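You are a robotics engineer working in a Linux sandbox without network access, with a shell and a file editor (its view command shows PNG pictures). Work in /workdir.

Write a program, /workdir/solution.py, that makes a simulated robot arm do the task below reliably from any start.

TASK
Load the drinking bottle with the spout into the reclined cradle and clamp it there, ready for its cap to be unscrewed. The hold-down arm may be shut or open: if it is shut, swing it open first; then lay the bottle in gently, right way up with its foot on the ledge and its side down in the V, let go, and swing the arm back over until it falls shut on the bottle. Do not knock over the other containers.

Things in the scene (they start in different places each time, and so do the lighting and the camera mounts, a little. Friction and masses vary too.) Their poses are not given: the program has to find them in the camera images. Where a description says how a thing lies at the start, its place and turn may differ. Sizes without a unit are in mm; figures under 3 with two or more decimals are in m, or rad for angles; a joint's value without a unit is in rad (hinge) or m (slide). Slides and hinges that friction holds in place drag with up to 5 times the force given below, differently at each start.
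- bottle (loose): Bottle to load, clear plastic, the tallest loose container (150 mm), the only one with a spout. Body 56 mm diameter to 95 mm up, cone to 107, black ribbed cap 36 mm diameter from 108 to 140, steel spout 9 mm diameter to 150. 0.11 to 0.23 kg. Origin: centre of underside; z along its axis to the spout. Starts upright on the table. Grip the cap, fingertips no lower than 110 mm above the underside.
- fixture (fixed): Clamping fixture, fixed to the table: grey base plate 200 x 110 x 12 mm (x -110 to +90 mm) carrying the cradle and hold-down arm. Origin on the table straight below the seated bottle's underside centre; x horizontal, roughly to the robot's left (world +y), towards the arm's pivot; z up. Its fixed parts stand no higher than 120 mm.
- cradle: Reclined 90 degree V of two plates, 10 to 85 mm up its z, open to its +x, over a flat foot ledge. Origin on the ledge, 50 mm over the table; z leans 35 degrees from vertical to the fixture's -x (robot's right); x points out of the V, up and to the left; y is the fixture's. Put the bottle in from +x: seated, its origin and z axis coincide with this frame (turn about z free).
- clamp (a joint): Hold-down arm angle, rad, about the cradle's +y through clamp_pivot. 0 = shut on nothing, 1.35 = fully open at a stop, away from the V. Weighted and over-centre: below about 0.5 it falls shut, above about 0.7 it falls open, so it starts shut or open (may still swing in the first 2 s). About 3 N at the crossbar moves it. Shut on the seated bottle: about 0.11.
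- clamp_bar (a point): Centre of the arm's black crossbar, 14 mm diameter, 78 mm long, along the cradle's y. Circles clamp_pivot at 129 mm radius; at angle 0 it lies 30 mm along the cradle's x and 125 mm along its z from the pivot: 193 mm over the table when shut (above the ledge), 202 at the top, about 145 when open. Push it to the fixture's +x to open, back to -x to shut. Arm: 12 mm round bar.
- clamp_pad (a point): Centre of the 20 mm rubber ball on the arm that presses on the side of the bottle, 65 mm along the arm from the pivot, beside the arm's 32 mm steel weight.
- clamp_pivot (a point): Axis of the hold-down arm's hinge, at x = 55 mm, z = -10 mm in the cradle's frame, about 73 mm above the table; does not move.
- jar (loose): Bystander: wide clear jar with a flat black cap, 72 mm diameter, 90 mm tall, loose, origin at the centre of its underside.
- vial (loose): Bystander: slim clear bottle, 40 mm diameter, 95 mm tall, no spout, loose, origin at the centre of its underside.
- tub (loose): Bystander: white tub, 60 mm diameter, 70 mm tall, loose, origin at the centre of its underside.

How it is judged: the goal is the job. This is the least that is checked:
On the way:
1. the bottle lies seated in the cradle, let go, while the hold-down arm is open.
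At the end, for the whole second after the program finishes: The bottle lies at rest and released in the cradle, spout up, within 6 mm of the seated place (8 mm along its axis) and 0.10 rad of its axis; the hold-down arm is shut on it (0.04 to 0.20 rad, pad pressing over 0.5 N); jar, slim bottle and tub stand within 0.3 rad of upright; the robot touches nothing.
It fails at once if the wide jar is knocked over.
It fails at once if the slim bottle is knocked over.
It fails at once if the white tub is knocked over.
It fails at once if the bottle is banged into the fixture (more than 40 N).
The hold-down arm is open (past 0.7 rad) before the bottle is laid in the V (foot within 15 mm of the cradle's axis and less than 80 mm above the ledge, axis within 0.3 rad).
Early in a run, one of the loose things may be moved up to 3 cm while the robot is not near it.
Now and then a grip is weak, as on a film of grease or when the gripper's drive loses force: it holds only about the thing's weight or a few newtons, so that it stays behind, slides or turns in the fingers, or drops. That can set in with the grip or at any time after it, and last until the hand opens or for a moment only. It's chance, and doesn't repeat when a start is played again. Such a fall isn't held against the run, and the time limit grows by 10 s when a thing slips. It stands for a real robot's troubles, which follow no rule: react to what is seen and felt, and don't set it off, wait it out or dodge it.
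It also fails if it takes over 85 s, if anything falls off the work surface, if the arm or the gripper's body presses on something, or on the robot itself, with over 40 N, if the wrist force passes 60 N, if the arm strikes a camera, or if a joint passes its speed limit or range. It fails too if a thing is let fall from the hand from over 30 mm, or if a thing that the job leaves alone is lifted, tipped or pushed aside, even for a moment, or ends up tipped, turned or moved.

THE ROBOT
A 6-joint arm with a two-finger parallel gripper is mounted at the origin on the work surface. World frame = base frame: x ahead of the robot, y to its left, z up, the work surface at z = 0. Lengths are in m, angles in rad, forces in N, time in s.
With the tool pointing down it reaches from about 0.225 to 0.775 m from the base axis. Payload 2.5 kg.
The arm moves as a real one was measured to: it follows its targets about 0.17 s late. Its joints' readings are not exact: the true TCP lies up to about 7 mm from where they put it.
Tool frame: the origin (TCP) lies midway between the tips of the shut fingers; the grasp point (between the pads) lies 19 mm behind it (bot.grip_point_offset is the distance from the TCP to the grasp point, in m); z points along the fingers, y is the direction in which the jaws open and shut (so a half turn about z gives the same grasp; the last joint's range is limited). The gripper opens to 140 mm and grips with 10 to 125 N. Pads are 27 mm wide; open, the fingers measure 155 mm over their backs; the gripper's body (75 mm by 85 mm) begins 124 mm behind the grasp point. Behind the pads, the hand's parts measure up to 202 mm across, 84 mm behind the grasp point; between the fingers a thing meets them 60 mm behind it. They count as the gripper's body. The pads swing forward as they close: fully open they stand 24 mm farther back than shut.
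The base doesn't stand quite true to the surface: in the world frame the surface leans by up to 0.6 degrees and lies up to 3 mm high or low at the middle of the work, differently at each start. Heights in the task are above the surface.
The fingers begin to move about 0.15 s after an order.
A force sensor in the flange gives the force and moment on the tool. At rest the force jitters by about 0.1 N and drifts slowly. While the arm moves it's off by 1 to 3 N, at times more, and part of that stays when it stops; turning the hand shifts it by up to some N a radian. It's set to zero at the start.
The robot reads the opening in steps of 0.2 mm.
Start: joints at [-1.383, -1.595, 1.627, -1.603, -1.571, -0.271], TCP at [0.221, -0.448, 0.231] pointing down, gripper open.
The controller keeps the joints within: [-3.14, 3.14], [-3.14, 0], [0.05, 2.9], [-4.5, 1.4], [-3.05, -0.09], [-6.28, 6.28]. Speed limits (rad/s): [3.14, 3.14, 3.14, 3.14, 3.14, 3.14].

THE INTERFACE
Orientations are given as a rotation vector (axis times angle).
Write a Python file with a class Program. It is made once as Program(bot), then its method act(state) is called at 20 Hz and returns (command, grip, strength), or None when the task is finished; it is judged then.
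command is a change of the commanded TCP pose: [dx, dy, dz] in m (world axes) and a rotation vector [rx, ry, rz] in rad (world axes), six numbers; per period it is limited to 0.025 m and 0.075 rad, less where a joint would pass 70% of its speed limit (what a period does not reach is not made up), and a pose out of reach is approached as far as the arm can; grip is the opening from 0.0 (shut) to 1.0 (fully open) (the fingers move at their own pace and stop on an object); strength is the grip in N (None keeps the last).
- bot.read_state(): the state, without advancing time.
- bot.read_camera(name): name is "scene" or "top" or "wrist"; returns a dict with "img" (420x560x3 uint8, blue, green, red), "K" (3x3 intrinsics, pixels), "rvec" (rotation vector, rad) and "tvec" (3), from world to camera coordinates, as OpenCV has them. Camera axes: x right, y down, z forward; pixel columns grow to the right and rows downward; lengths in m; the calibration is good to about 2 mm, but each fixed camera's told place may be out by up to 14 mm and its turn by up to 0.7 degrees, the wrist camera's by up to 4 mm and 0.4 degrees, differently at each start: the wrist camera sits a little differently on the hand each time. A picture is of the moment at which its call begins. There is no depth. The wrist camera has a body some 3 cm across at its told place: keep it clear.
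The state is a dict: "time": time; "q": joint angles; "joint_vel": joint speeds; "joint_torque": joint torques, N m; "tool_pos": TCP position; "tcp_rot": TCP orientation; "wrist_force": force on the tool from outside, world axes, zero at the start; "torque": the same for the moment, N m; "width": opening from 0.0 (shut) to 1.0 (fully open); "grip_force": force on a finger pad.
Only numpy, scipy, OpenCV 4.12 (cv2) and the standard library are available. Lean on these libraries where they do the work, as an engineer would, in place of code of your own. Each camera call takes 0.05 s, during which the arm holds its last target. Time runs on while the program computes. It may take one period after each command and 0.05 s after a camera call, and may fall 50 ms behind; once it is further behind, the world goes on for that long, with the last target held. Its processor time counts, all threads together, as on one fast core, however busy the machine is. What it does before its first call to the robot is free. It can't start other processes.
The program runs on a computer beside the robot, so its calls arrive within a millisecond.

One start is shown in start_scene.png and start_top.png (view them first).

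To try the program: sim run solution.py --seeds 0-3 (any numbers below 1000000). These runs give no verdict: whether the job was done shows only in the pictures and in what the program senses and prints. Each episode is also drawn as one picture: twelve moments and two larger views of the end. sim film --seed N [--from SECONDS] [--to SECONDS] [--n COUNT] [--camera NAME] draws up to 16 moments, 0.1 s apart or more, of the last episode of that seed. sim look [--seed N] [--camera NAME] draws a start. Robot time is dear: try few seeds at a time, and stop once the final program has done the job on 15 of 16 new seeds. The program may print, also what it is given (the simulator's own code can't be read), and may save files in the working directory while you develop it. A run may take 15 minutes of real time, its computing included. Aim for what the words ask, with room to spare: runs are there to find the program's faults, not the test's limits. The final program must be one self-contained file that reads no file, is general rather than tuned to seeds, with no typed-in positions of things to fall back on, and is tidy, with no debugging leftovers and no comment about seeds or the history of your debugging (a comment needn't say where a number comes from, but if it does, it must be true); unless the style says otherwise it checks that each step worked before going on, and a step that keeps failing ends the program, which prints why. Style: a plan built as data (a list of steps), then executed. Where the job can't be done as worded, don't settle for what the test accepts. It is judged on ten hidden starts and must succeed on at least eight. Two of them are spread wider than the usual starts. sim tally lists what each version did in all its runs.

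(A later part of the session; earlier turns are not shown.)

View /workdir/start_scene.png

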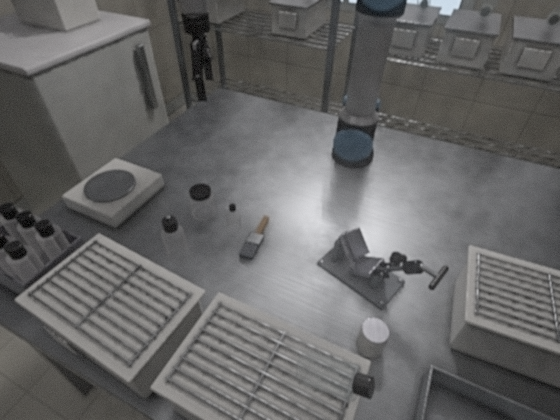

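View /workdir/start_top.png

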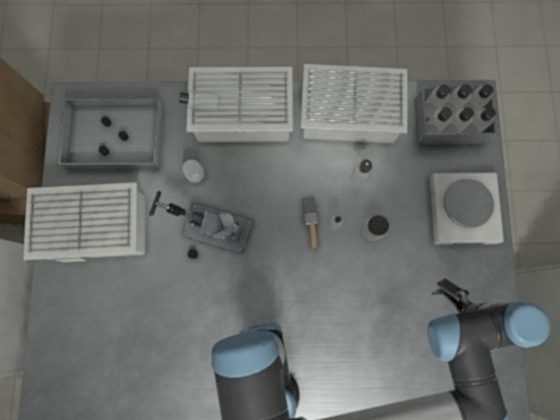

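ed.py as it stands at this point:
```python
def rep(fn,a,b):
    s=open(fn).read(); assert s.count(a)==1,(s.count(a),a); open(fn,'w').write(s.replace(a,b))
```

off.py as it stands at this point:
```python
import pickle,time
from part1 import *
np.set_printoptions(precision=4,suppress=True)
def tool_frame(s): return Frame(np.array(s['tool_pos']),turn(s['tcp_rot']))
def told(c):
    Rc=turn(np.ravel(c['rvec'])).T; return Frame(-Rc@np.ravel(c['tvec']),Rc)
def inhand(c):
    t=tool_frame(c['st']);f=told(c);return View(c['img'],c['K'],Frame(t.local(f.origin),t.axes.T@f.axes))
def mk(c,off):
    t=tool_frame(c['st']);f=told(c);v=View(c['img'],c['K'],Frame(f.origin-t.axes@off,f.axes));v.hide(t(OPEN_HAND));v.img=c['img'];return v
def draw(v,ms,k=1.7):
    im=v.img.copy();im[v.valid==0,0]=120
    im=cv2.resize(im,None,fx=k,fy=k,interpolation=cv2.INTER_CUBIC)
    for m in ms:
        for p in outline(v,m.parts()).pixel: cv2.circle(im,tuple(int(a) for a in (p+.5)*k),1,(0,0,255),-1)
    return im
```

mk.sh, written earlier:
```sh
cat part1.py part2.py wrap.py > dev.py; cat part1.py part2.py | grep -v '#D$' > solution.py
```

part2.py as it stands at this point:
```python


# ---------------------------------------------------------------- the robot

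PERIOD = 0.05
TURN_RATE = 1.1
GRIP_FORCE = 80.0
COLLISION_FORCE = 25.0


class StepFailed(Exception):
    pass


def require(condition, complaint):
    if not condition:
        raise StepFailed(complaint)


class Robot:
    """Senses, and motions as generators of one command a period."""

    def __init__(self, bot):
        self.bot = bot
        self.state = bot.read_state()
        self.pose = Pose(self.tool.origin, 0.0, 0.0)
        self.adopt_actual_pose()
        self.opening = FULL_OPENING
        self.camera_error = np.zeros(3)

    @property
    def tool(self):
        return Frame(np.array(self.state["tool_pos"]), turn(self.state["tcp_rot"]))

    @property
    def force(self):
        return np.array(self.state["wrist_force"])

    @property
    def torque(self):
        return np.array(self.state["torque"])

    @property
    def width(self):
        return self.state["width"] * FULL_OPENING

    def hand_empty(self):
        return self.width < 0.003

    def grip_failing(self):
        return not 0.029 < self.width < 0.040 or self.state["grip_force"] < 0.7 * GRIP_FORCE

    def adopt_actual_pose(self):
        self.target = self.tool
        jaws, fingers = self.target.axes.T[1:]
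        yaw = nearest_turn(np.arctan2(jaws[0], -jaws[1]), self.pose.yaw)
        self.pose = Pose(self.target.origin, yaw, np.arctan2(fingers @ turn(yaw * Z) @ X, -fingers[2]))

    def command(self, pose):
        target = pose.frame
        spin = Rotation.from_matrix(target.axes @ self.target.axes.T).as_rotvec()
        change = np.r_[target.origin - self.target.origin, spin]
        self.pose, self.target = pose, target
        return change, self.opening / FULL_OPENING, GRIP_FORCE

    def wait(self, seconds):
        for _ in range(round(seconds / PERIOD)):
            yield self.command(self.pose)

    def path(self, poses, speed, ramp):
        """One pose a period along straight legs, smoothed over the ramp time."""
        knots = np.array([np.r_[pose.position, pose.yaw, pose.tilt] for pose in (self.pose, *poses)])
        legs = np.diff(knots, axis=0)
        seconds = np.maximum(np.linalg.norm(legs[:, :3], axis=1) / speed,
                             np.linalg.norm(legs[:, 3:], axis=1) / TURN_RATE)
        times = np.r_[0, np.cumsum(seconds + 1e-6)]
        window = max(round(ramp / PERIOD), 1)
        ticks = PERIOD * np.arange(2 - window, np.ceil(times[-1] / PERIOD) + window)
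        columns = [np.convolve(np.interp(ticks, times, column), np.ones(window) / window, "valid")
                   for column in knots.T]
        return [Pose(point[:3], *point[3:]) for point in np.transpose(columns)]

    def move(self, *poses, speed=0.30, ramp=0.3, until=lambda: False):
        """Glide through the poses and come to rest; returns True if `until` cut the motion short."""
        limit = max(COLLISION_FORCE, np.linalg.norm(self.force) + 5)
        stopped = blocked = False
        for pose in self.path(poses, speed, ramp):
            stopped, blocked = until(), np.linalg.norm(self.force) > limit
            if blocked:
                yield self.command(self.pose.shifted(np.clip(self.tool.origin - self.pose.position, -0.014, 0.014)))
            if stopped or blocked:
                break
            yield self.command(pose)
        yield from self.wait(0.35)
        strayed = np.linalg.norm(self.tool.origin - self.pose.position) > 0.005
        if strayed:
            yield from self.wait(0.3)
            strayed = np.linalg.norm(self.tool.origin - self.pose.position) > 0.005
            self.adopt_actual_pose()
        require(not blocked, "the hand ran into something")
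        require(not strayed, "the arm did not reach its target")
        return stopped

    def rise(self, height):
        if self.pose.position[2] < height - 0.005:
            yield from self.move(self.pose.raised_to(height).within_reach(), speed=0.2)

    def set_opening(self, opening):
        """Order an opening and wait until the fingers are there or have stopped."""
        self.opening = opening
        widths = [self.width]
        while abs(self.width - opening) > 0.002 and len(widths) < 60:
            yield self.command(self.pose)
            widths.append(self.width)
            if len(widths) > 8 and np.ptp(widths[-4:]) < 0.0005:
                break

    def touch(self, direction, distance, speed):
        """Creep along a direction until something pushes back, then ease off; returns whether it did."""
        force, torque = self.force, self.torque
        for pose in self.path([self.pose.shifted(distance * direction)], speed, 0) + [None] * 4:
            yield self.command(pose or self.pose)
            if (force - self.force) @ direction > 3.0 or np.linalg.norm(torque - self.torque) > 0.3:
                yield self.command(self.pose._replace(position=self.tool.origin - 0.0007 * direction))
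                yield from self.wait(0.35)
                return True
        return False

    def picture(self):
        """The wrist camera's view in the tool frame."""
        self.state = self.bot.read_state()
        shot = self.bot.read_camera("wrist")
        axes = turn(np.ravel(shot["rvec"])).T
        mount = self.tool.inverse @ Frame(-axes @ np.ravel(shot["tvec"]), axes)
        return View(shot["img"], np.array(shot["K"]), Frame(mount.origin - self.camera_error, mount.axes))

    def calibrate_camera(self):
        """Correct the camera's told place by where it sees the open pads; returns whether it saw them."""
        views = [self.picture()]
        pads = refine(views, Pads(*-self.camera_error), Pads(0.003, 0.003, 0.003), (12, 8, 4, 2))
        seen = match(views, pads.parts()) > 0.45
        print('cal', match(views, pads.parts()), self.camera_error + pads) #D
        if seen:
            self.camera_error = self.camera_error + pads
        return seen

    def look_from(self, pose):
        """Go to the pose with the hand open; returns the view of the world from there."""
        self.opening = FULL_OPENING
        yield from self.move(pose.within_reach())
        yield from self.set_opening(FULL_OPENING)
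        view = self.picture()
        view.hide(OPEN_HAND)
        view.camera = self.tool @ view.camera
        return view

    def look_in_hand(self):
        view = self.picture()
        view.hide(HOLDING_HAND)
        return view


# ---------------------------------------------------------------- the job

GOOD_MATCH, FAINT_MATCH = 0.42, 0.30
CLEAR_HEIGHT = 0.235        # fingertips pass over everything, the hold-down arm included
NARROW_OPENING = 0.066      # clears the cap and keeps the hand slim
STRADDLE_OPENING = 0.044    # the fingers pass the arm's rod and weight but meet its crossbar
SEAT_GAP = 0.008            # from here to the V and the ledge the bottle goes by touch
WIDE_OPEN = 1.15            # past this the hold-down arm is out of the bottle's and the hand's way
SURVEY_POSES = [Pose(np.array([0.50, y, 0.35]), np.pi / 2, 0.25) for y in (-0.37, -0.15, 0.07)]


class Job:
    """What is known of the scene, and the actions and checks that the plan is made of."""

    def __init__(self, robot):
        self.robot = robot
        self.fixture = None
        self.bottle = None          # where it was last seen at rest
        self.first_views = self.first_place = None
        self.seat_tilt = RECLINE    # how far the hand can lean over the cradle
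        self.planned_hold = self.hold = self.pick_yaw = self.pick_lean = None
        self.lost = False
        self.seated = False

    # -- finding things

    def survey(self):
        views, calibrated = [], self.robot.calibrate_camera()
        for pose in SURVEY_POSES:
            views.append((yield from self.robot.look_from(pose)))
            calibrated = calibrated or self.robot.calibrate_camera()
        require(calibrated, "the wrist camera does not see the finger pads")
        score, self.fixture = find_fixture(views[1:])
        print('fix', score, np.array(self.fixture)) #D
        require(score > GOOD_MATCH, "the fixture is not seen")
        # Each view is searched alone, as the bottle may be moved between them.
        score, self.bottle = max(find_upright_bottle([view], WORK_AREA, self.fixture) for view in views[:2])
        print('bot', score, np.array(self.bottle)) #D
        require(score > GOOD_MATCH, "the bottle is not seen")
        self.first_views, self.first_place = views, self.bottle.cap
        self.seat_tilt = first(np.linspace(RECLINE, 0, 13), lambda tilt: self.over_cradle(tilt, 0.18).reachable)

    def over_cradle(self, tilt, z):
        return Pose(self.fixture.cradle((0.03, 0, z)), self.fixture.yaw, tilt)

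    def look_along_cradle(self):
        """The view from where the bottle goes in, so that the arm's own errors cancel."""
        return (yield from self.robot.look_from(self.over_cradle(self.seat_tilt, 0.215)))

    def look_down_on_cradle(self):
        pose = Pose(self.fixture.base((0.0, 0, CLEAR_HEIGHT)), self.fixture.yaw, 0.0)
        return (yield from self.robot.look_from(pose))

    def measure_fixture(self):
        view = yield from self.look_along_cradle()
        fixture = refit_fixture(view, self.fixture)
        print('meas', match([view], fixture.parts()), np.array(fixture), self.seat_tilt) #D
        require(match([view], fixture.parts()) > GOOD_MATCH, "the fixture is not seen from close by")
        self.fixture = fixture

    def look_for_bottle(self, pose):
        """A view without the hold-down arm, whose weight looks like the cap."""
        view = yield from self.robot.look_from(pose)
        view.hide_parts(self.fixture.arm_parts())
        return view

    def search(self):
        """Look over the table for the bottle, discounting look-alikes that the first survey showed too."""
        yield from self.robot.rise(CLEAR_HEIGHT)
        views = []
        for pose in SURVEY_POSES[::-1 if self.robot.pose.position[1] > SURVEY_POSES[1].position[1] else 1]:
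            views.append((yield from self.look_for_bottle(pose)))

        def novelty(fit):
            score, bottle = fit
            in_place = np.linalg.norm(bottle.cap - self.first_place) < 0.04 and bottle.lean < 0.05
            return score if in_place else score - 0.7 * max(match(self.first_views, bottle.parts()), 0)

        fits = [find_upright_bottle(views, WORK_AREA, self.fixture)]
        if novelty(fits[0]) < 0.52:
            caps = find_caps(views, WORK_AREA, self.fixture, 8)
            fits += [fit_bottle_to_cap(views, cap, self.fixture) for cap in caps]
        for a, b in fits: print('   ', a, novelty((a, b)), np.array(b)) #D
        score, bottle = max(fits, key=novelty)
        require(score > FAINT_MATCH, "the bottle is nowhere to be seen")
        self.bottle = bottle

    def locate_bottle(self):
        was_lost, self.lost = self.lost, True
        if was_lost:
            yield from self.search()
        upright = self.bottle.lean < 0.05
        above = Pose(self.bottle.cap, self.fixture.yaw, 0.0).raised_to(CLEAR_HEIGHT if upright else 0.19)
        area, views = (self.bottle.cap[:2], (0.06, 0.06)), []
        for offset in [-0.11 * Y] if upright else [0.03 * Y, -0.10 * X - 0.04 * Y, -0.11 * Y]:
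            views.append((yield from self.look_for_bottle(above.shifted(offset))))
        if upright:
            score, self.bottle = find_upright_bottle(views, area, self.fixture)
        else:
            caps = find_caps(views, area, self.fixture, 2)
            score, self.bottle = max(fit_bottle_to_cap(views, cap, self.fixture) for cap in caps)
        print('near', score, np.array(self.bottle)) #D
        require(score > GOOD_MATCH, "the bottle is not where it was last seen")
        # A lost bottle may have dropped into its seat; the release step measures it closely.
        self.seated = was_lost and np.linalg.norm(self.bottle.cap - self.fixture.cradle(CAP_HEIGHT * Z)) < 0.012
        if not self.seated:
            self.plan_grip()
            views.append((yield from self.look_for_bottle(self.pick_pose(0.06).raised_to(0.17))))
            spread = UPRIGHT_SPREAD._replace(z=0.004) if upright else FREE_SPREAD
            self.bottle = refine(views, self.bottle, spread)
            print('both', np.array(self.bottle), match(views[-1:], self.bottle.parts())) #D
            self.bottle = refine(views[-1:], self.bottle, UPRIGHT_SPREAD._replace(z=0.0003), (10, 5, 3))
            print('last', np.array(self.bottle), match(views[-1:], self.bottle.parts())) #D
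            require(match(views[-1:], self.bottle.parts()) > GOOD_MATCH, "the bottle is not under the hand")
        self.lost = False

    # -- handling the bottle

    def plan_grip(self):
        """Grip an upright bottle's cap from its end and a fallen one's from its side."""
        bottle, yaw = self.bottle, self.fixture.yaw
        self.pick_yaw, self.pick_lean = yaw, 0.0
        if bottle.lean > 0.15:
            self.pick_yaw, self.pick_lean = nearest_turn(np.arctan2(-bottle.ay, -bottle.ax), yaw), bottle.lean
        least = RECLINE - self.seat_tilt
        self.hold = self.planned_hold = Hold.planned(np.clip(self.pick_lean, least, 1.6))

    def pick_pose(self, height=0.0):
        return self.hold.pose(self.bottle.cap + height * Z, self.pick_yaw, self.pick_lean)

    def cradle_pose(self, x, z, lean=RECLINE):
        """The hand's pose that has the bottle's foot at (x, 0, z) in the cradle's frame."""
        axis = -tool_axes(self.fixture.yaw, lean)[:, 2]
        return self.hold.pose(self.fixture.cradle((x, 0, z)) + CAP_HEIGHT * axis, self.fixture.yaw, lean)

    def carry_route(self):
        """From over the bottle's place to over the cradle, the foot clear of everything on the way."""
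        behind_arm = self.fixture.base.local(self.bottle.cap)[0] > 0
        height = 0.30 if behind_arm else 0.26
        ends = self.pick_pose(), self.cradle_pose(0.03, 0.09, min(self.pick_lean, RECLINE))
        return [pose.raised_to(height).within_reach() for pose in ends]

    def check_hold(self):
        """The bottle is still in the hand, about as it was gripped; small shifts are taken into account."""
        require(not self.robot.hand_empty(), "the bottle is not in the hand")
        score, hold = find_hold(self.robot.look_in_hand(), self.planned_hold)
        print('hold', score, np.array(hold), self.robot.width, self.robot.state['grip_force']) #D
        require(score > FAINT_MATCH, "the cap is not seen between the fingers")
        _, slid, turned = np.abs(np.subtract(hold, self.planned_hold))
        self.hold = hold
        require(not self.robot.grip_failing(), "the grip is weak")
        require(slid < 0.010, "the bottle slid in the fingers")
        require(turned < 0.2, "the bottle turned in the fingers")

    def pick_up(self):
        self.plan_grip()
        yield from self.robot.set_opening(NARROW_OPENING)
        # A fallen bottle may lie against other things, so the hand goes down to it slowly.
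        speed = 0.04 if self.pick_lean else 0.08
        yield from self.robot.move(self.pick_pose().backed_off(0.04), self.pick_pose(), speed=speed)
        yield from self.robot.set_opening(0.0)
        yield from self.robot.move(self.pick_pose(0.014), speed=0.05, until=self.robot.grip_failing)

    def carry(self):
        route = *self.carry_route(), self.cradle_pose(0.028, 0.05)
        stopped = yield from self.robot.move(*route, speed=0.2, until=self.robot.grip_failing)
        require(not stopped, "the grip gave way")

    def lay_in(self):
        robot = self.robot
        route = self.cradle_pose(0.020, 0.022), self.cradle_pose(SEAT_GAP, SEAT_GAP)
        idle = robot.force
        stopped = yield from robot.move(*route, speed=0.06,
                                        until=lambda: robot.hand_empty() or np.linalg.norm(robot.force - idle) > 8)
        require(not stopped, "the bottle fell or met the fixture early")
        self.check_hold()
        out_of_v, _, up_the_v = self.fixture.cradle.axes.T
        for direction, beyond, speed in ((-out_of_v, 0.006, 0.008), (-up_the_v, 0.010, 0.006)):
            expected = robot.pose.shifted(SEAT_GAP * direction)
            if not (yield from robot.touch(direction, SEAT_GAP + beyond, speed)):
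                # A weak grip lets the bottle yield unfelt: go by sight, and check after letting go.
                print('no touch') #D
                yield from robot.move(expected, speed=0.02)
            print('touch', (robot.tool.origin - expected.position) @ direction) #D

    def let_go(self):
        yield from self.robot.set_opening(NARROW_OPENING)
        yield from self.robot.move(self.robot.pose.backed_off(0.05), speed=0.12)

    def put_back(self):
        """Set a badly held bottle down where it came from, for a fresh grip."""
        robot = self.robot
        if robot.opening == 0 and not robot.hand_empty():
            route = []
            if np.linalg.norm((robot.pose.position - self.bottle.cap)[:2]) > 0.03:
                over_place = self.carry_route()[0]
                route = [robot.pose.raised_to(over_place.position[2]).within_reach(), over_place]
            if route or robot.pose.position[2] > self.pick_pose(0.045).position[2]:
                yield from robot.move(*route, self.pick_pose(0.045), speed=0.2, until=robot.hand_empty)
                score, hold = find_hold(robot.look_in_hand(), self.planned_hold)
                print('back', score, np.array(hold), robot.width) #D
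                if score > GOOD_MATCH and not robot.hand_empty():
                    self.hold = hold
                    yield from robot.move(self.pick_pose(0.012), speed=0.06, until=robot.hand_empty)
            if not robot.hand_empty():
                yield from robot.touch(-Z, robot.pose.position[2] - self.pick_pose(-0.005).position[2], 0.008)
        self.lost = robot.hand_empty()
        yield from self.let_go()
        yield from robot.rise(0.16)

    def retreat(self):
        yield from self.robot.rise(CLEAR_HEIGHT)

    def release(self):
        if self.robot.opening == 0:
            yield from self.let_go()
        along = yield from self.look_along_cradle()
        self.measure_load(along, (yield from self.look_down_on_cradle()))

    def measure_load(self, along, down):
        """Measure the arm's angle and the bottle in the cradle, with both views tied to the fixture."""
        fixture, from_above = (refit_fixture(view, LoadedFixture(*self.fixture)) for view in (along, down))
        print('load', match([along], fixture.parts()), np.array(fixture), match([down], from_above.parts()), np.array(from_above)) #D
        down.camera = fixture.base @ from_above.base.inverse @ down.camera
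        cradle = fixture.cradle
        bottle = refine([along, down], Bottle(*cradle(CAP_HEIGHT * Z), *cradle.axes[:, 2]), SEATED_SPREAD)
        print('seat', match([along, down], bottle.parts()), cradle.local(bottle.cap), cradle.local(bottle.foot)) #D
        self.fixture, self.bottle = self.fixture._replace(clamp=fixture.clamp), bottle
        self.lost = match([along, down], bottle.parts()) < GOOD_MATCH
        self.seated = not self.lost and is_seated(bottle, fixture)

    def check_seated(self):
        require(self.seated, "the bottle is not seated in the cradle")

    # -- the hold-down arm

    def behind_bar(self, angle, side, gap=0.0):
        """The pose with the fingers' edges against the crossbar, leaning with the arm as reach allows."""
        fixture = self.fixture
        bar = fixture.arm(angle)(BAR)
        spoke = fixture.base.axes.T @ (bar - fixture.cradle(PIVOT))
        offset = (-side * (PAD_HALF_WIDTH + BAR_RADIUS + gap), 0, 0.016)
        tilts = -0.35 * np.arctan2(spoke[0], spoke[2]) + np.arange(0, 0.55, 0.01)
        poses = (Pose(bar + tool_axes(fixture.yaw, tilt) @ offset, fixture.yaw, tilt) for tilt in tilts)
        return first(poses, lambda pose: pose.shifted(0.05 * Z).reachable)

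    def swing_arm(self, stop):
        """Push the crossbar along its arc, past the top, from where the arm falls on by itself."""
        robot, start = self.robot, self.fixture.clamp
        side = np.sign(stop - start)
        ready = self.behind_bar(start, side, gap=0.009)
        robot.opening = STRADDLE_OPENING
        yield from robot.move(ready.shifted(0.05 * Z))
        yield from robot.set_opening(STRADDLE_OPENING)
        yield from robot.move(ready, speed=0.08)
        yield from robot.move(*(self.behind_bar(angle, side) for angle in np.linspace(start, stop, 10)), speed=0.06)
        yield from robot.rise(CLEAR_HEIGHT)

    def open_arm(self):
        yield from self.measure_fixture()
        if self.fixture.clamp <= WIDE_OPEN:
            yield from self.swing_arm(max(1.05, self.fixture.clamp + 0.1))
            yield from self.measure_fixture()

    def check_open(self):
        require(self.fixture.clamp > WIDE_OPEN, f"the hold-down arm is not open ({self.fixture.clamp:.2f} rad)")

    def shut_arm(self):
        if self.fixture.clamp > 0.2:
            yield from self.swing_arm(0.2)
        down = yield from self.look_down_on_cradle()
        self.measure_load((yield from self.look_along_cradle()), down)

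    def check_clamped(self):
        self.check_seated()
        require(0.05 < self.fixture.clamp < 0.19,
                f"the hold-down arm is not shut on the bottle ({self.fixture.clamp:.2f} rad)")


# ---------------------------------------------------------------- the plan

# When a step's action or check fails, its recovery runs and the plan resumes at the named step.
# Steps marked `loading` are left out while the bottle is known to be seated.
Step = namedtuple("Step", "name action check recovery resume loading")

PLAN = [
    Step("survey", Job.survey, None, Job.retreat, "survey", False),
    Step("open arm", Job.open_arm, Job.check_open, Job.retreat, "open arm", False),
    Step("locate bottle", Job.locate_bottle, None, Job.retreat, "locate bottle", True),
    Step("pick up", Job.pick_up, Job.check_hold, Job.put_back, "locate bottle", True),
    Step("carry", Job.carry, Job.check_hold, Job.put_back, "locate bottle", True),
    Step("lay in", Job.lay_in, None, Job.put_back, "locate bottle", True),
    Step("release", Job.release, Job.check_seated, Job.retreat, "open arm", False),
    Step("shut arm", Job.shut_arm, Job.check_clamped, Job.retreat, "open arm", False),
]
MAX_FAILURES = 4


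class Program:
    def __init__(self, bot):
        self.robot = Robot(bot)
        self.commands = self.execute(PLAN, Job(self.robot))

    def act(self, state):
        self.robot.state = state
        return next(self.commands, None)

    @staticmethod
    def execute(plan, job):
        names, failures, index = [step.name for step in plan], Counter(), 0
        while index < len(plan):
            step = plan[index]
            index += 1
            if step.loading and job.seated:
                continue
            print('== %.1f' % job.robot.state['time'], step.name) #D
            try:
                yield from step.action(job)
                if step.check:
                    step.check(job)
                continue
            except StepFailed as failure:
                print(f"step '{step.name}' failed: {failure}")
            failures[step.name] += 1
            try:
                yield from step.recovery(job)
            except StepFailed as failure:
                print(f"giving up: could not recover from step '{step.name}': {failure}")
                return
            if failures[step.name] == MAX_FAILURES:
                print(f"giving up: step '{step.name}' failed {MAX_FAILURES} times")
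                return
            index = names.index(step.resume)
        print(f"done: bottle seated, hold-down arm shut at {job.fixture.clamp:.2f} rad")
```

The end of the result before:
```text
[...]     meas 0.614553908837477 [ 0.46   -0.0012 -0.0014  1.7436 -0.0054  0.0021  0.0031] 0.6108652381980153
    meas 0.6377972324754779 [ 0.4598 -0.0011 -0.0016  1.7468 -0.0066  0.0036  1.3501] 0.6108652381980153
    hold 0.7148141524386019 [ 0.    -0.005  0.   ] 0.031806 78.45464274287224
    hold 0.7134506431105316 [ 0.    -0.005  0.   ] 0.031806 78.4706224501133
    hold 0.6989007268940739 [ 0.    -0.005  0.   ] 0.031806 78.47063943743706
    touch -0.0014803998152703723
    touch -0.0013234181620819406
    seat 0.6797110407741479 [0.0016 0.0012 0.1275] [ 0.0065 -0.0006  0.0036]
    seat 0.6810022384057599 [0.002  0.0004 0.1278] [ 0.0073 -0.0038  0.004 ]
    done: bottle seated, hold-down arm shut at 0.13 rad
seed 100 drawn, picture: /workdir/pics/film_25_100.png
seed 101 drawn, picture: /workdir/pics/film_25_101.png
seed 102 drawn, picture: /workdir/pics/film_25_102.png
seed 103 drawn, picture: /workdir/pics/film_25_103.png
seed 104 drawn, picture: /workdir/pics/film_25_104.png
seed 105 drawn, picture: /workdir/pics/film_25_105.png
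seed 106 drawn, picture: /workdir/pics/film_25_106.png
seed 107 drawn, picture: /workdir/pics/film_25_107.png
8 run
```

```bash
cd /workdir; grep -E "near|last" out.txt | awk '{print $1, ($1=="near"?$2:$NF)}' | sort -k2 | head -4; python3 - <<'E'
from ed import rep
f='part2.py'
rep(f,"(-0.37, -0.15, 0.07)","(-0.41, -0.17, 0.07)")
rep(f,'''            in_place = np.linalg.norm(bottle.cap - self.first_place) < 0.04 and bottle.lean < 0.05
            return score if in_place else score - 0.7 * max(match(self.first_views, bottle.parts()), 0)''','''            if bottle.lean < 0.05 and (score > SURE_MATCH or np.linalg.norm(bottle.cap - self.first_place) < 0.04):
                return score
            return score - 0.7 * max(match(self.first_views, bottle.parts()), 0)''')
rep(f,"novelty(fits[0]) < 0.52","novelty(fits[0]) < SURE_MATCH")
rep(f,"GOOD_MATCH, FAINT_MATCH = 0.42, 0.30","SURE_MATCH, GOOD_MATCH, FAINT_MATCH = 0.60, 0.42, 0.30")
rep(f,"SEAT_GAP = 0.008 ","SEAT_GAP = 0.009 ")
s=open(f).read()
a=s.index("    def touch(");b=s.index("    def picture(")
s=s[:a]+'''    def touch(self, direction, distance, speed):
        """Creep until something pushes back, then ease off; returns the moment felt, or None."""
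        force, torque = self.force, self.torque
        goal = self.pose.shifted(distance * direction)
        for pose in self.path([goal], speed, 0) + [goal] * 4:
            yield self.command(pose)
            moment = self.torque - torque
            if (force - self.force) @ direction > TOUCH_FORCE or np.linalg.norm(moment) > TOUCH_MOMENT:
                yield self.command(self.pose._replace(position=self.tool.origin - 0.0007 * direction))
                yield from self.wait(SETTLE_TIME)
                return moment
        return None

'''+s[b:]
s=s.replace("self.wait(0.35)","self.wait(SETTLE_TIME)").replace("self.wait(0.3)","self.wait(SETTLE_TIME)").replace("TURN_RATE = 1.1\n","SETTLE_TIME = 0.35\nTURN_RATE = 1.1\n").replace("COLLISION_FORCE = 25.0\n","COLLISION_FORCE = 25.0\nTOUCH_FORCE, TOUCH_MOMENT = 3.0, 0.3\n")
a=s.index("    def carry_route(");b=s.index("    def let_go(")
s=s[:a]+'''    def lifted(self, pose):
        """The pose raised until the bottle's foot clears everything between its place and the cradle."""
        behind_arm = self.fixture.base.local(self.bottle.cap)[0] > 0
        return pose.raised_to(0.30 if behind_arm else 0.26).within_reach()

    def measure_hold(self):
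        """Take in how the bottle lies in the hand; returns how far it has slid and turned."""
        require(not self.robot.hand_empty(), "the bottle is not in the hand")
        score, hold = find_hold(self.robot.look_in_hand(), self.planned_hold)
        print('hold', score, np.array(hold), self.robot.width, self.robot.state['grip_force']) #D
        require(score > FAINT_MATCH, "the cap is not seen between the fingers")
        self.hold = hold
        return abs(hold.z - self.planned_hold.z), abs(hold.angle - self.planned_hold.angle)

    def pick_up(self):
        self.plan_grip()
        yield from self.robot.set_opening(NARROW_OPENING)
        # A fallen bottle may lie against other things, so the hand goes down to it slowly.
        speed = 0.04 if self.pick_lean else 0.08
        yield from self.robot.move(self.pick_pose().backed_off(0.04), self.pick_pose(), speed=speed)
        yield from self.robot.set_opening(0.0)
        yield from self.robot.move(self.pick_pose(0.014), speed=0.05, until=self.robot.grip_failing)

    def check_gripped(self):
        slid, turned = self.measure_hold()
        require(not self.robot.grip_failing(), "the grip is weak")
        require(slid < 0.009 and turned < 0.2, "the bottle shifted in the fingers")

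    def carry(self):
        """Take the foot into the mouth of the V before reclining, so that a sagging bottle lands in it."""
        robot = self.robot
        start = self.pick_pose()
        mouth = self.cradle_pose(0.028, 0.05, np.clip(self.pick_lean, 0.1, RECLINE))

        def turn_back():
            came, left = (np.linalg.norm((end.position - robot.pose.position)[:2]) for end in (start, mouth))
            return robot.hand_empty() or (robot.grip_failing() and came < left)

        route = self.lifted(start), self.lifted(mouth), mouth, self.cradle_pose(0.028, 0.05)
        stopped = yield from robot.move(*route, speed=0.2, until=turn_back)
        require(not stopped, "the grip gave way")

    def check_carried(self):
        _, turned = self.measure_hold()
        require(turned < 0.45, "the bottle turned in the fingers")
        require(self.cradle_pose(0.02, 0.02).reachable, "the seat is out of reach with this hold")

    def feel_for(self, direction, gap, beyond, speed):
        """Close a gap by touch. A weak grip lets the bottle yield unfelt; then it goes by sight."""
        expected = self.robot.pose.shifted(gap * direction)
        moment = yield from self.robot.touch(direction, gap + beyond, speed)
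        print('touch', (self.robot.tool.origin - expected.position) @ direction, None if moment is None else moment @ self.fixture.cradle.axes) #D
        if moment is None:
            yield from self.robot.move(expected, speed=0.02)
        return moment

    def lay_in(self):
        robot, idle = self.robot, self.robot.force
        route = self.cradle_pose(0.02, 0.02), self.cradle_pose(SEAT_GAP, SEAT_GAP)
        stopped = yield from robot.move(*route, speed=0.06,
                                        until=lambda: robot.hand_empty() or np.linalg.norm(robot.force - idle) > 8)
        require(not stopped, "the bottle fell or met the fixture early")
        out_of_v, across, along = self.fixture.cradle.axes.T
        gap, last_push = SEAT_GAP, 0.0
        # While only one plate pushes, sidestep the way it pushes and go deeper.
        for _ in range(4):
            moment = yield from self.feel_for(-out_of_v, gap, 0.005, 0.008)
            push = 0.0 if moment is None else unit(moment) @ out_of_v
            if abs(push) < 0.3 or push * last_push < 0:
                break
            gap, last_push = 0.0012, push
            yield robot.command(robot.pose.shifted(np.sign(push) * gap * across))
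        yield from self.feel_for(-along, SEAT_GAP, 0.008, 0.005)

    def check_laid_in(self):
        require(not self.robot.hand_empty(), "the bottle left the hand before it was seated")

'''+s[b:]
s=s.replace("over_place = self.carry_route()[0]\n                route = [robot.pose.raised_to(over_place.position[2]).within_reach(), over_place]","route = [self.lifted(robot.pose), self.lifted(self.pick_pose())]")
s=s.replace("Job.pick_up, Job.check_hold","Job.pick_up, Job.check_gripped").replace("Job.carry, Job.check_hold","Job.carry, Job.check_carried").replace("Job.lay_in, None","Job.lay_in, Job.check_laid_in")
open(f,'w').write(s)
E
cat > weaktest.py <<'E'

# development only: a drive that loses force early in the carry, one refused check over the cradle, a short-reach grip
_carry,_chk,_open=Job.carry,Job.check_carried,Job.open_arm
def opn(self):
    if self.fixture.x>0.6: self.seat_tilt=0.3
    yield from _open(self)
def carry(self):
    global GRIP_FORCE
    r=self.robot
    if self.fixture.x<0.6 and not hasattr(self,'w'):
        self.w=1; t=r.state['time']; cmd=r.command
        def weak(p):
            c=cmd(p)
            if c[1]>0: r.command=cmd
            return (c[0],c[1],10.0) if r.state['time']>t+1.0 else c
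        r.command=weak
    yield from _carry(self)
def chk(self):
    _chk(self)
    if self.fixture.x>0.6 and not hasattr(self,'w'):
        self.w=1; raise StepFailed('test')
PLAN[1]=PLAN[1]._replace(action=opn);PLAN[4]=PLAN[4]._replace(action=carry,check=chk)
E
sh mk.sh; cat dev.py weaktest.py > devweak.py; sim run devweak.py --seeds 4-5 | grep -vE "^    (cal|both|load)" | cut -c1-150
cat > o6.py <<'E'
from off import *
import re
txt=open('out.txt').read()
for blk in txt.split('LOG ')[1:]:
    sh,log=pickle.load(open(blk.split()[0],'rb'));f=LoadedFixture(*map(float,re.findall(r'meas \S+ \[(.*?)\]',blk)[-1].split()))
    off=np.array(refine([inhand(sh[0])],Pads(0,0,0),[.003]*3,(12,8,4,2)))
    for i,j in((-4,-3),(-1,-2)):
        a,d=mk(sh[i],off),mk(sh[j],off);g,h=refit_fixture(a,f),refit_fixture(d,f);d.camera=g.base@h.base.inverse@d.camera;c=g.cradle;o=[]
        for k in range(2):
            b=refine([a,d],Bottle(*c(CAP_HEIGHT*Z),*c.axes[:,2]),SEATED_SPREAD);o+=[round(match([a,d],b.parts()),2),((c.local(b.cap)-CAP_HEIGHT*Z)*1e3).round(1),round(angle_between(b.axis,c.axes[:,2]),3)]
            for v in(a,d): v.hide_parts(placed(LEDGE_PARTS,c))
        print(*o)
E
python3 o6.py
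```

```text
last 0.6266872339078382
last 0.6267854739954213
near 0.6398471712778724
last 0.671809693680616
seed 4: ran (37.37 s, 2.47 s of it while the program computed)
  peaks (forces smoothed over 0.04 s; joint_speed as a share of its limit): {'wrist_N': 14.67, 'joint_speed': 0.37}
  printed:
    == 0.0 survey
    LOG /workdir/data/r43019560.pkl
    fix 0.5714119893057796 [ 0.5175 -0.0265  0.0008  1.2775  0.0023  0.0014  1.3633]
    bot 0.7350959142066376 [ 0.4745 -0.2691  0.1245 -0.0001  0.0001  1.    ]
    == 6.0 open arm
    meas 0.6502136491751339 [ 0.5168 -0.0265  0.0013  1.2871  0.0019  0.0019  1.3501] 0.6108652381980153
    == 9.6 locate bottle
    near 0.7259167629339781 [ 0.4724 -0.2668  0.1259 -0.0004  0.0005  1.    ]
    last [ 0.4737 -0.2675  0.1283 -0.0007  0.0018  1.    ] 0.7360662432810801
    == 12.3 pick up
    hold 0.711900181848423 [ 0.    -0.005  0.   ] 0.031806 78.4778805077076
    == 15.6 carry
    hold 0.756577763621855 [ 0.    -0.005  0.   ] 0.035226 10.729006826877594
    == 18.6 lay in
    touch -0.004485511303719547 [-0.2003 -0.2709 -0.0244]
    touch -0.0009257650101751151 [ 0.3722 -0.0812  0.0121]
    touch -0.003930689336887192 [0.2792 0.2182 0.0021]
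    == 23.7 release
    seat 0.6138466591610874 [0.0017 0.0007 0.1269] [ 0.0071 -0.0039  0.0031]
    == 27.1 shut arm
    seat 0.6412332465056345 [ 0.0026 -0.0003  0.1287] [ 0.0067 -0.0062  0.0049]
    done: bottle seated, hold-down arm shut at 0.12 rad
seed 5: ran (70.68 s, 2.52 s of it while the program computed)
  peaks (forces smoothed over 0.04 s; joint_speed as a share of its limit): {'wrist_N': 9.89, 'joint_speed': 0.35}
  printed:
    == 0.0 survey
    LOG /workdir/data/r43016978.pkl
    fix 0.6426487023826702 [0.6571 0.0311 0.0003 1.4237 0.0001 0.001  0.6646]
    bot 0.6640566674199192 [ 0.6228 -0.1592  0.1237 -0.0001 -0.      1.    ]
    == 6.0 open arm
    meas 0.6943682711615274 [ 0.6574  0.0327 -0.0002  1.4324 -0.0022  0.0019  0.6629] 0.3
    meas 0.6435075330504184 [ 0.6576  0.0318  0.0016  1.427  -0.0035  0.0031  1.35  ] 0.3
    == 16.0 locate bottle
    near 0.684769907222555 [ 0.6226 -0.1589  0.1247 -0.0002  0.0004  1.    ]
    last [ 0.623  -0.159   0.1252 -0.002   0.0009  1.    ] 0.7156616878859797
    == 18.4 pick up
    hold 0.6891792086003797 [ 0.0007 -0.0042  0.3109] 0.031635 79.16663333773613
    == 21.8 carry
    step 'carry' failed: the grip gave way
    back 0.6688812223426549 [0.0008 0.0043 0.3467] 0.030951000000000003
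    == 28.1 locate bottle
    near 0.6878977178777445 [ 0.6207 -0.159   0.1249 -0.0005  0.0004  1.    ]
    last [ 0.6211 -0.1591  0.1253 -0.0025  0.0009  1.    ] 0.715158793496629
    == 30.3 pick up
    hold 0.686713369834491 [ 0.0007 -0.0042  0.3109] 0.031635 79.17266517877579
    == 33.7 carry
    hold 0.7111146576993506 [ 0.0007 -0.0042  0.3109] 0.031635 79.1369403898716
    step 'carry' failed: test
    back 0.6783018482079805 [ 0.0007 -0.0042  0.3109] 0.031635
    == 43.0 locate bottle
    near 0.6861672825240552 [ 0.6208 -0.1588  0.1249 -0.0003  0.0004  1.    ]
    last [ 0.6212 -0.1589  0.1254 -0.0022  0.0007  1.    ] 0.7129876319067778
    == 45.2 pick up
    hold 0.6845982100967696 [ 0.0007 -0.0042  0.3109] 0.031635 79.18496266007423
    == 48.6 carry
    hold 0.7167898694178575 [ 0.0007 -0.0042  0.3109] 0.031635 79.14203703403473
    == 51.4 lay in
    touch -0.0010965602752333707 [ 0.3116 -0.4167 -0.0704]
    touch 0.00023381643524808882 [ 0.0269 -0.4769  0.0036]
    touch -0.0011842116062217344 [ 0.1576  0.322  -0.0619]
    == 57.5 release
    seat 0.6870058379297541 [-0.0002  0.0017  0.1266] [ 0.0081 -0.0031  0.003 ]
    == 60.7 shut arm
    seat 0.6973729414220128 [-0.0022  0.0004  0.125 ] [-0.0009 -0.0002  0.001 ]
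    done: bottle seated, hold-down arm shut at 0.10 rad
seed 4 drawn, picture: /workdir/pics/film_27_4.png
seed 5 drawn, picture: /workdir/pics/film_27_5.png
2 run
0.62 [2.1 0.1 3.7] 0.054 0.7 [2.3 0.4 4. ] 0.008
0.64 [ 1.3 -0.6  3. ] 0.047 0.71 [ 1.3 -0.4  2.6] 0.004
0.7 [2.6 1.6 2.9] 0.046 0.75 [3.2 1.7 3.6] 0.014
0.69 [3.2 0.4 3.2] 0.061 0.75 [3.4 0.7 3.4] 0.014
0.7 [2.4 1.2 3.1] 0.038 0.76 [3.6 1.3 4.8] 0.015
0.7 [2.3 0.5 3.3] 0.02 0.75 [3.6 0.4 4.4] 0.016
0.68 [2.1 2.  3.2] 0.059 0.75 [2.2 2.  3.5] 0.022
0.66 [2.3 0.2 3.2] 0.063 0.73 [2.1 0.3 3.3] 0.024
0.7 [1.6 0.4 2.2] 0.037 0.74 [2.5 0.3 3.2] 0.017
0.71 [1.2 0.1 2.2] 0.018 0.76 [2.  0.  2.7] 0.014
0.67 [3.7 1.  4.3] 0.048 0.74 [4.2 1.2 5.1] 0.029
0.67 [3.5 0.6 4.2] 0.013 0.75 [4.4 0.5 5.1] 0.009
0.55 [0.8 0.2 4.1] 0.048 0.62 [0.6 0.1 4.4] 0.009
0.55 [1.1 0.  4.2] 0.033 0.62 [1.4 0.  4.6] 0.014
0.68 [1.7 1.3 3.6] 0.042 0.74 [2.  1.8 4. ] 0.035
0.68 [2.  0.5 3.9] 0.055 0.74 [2.2 1.2 4.1] 0.038
```

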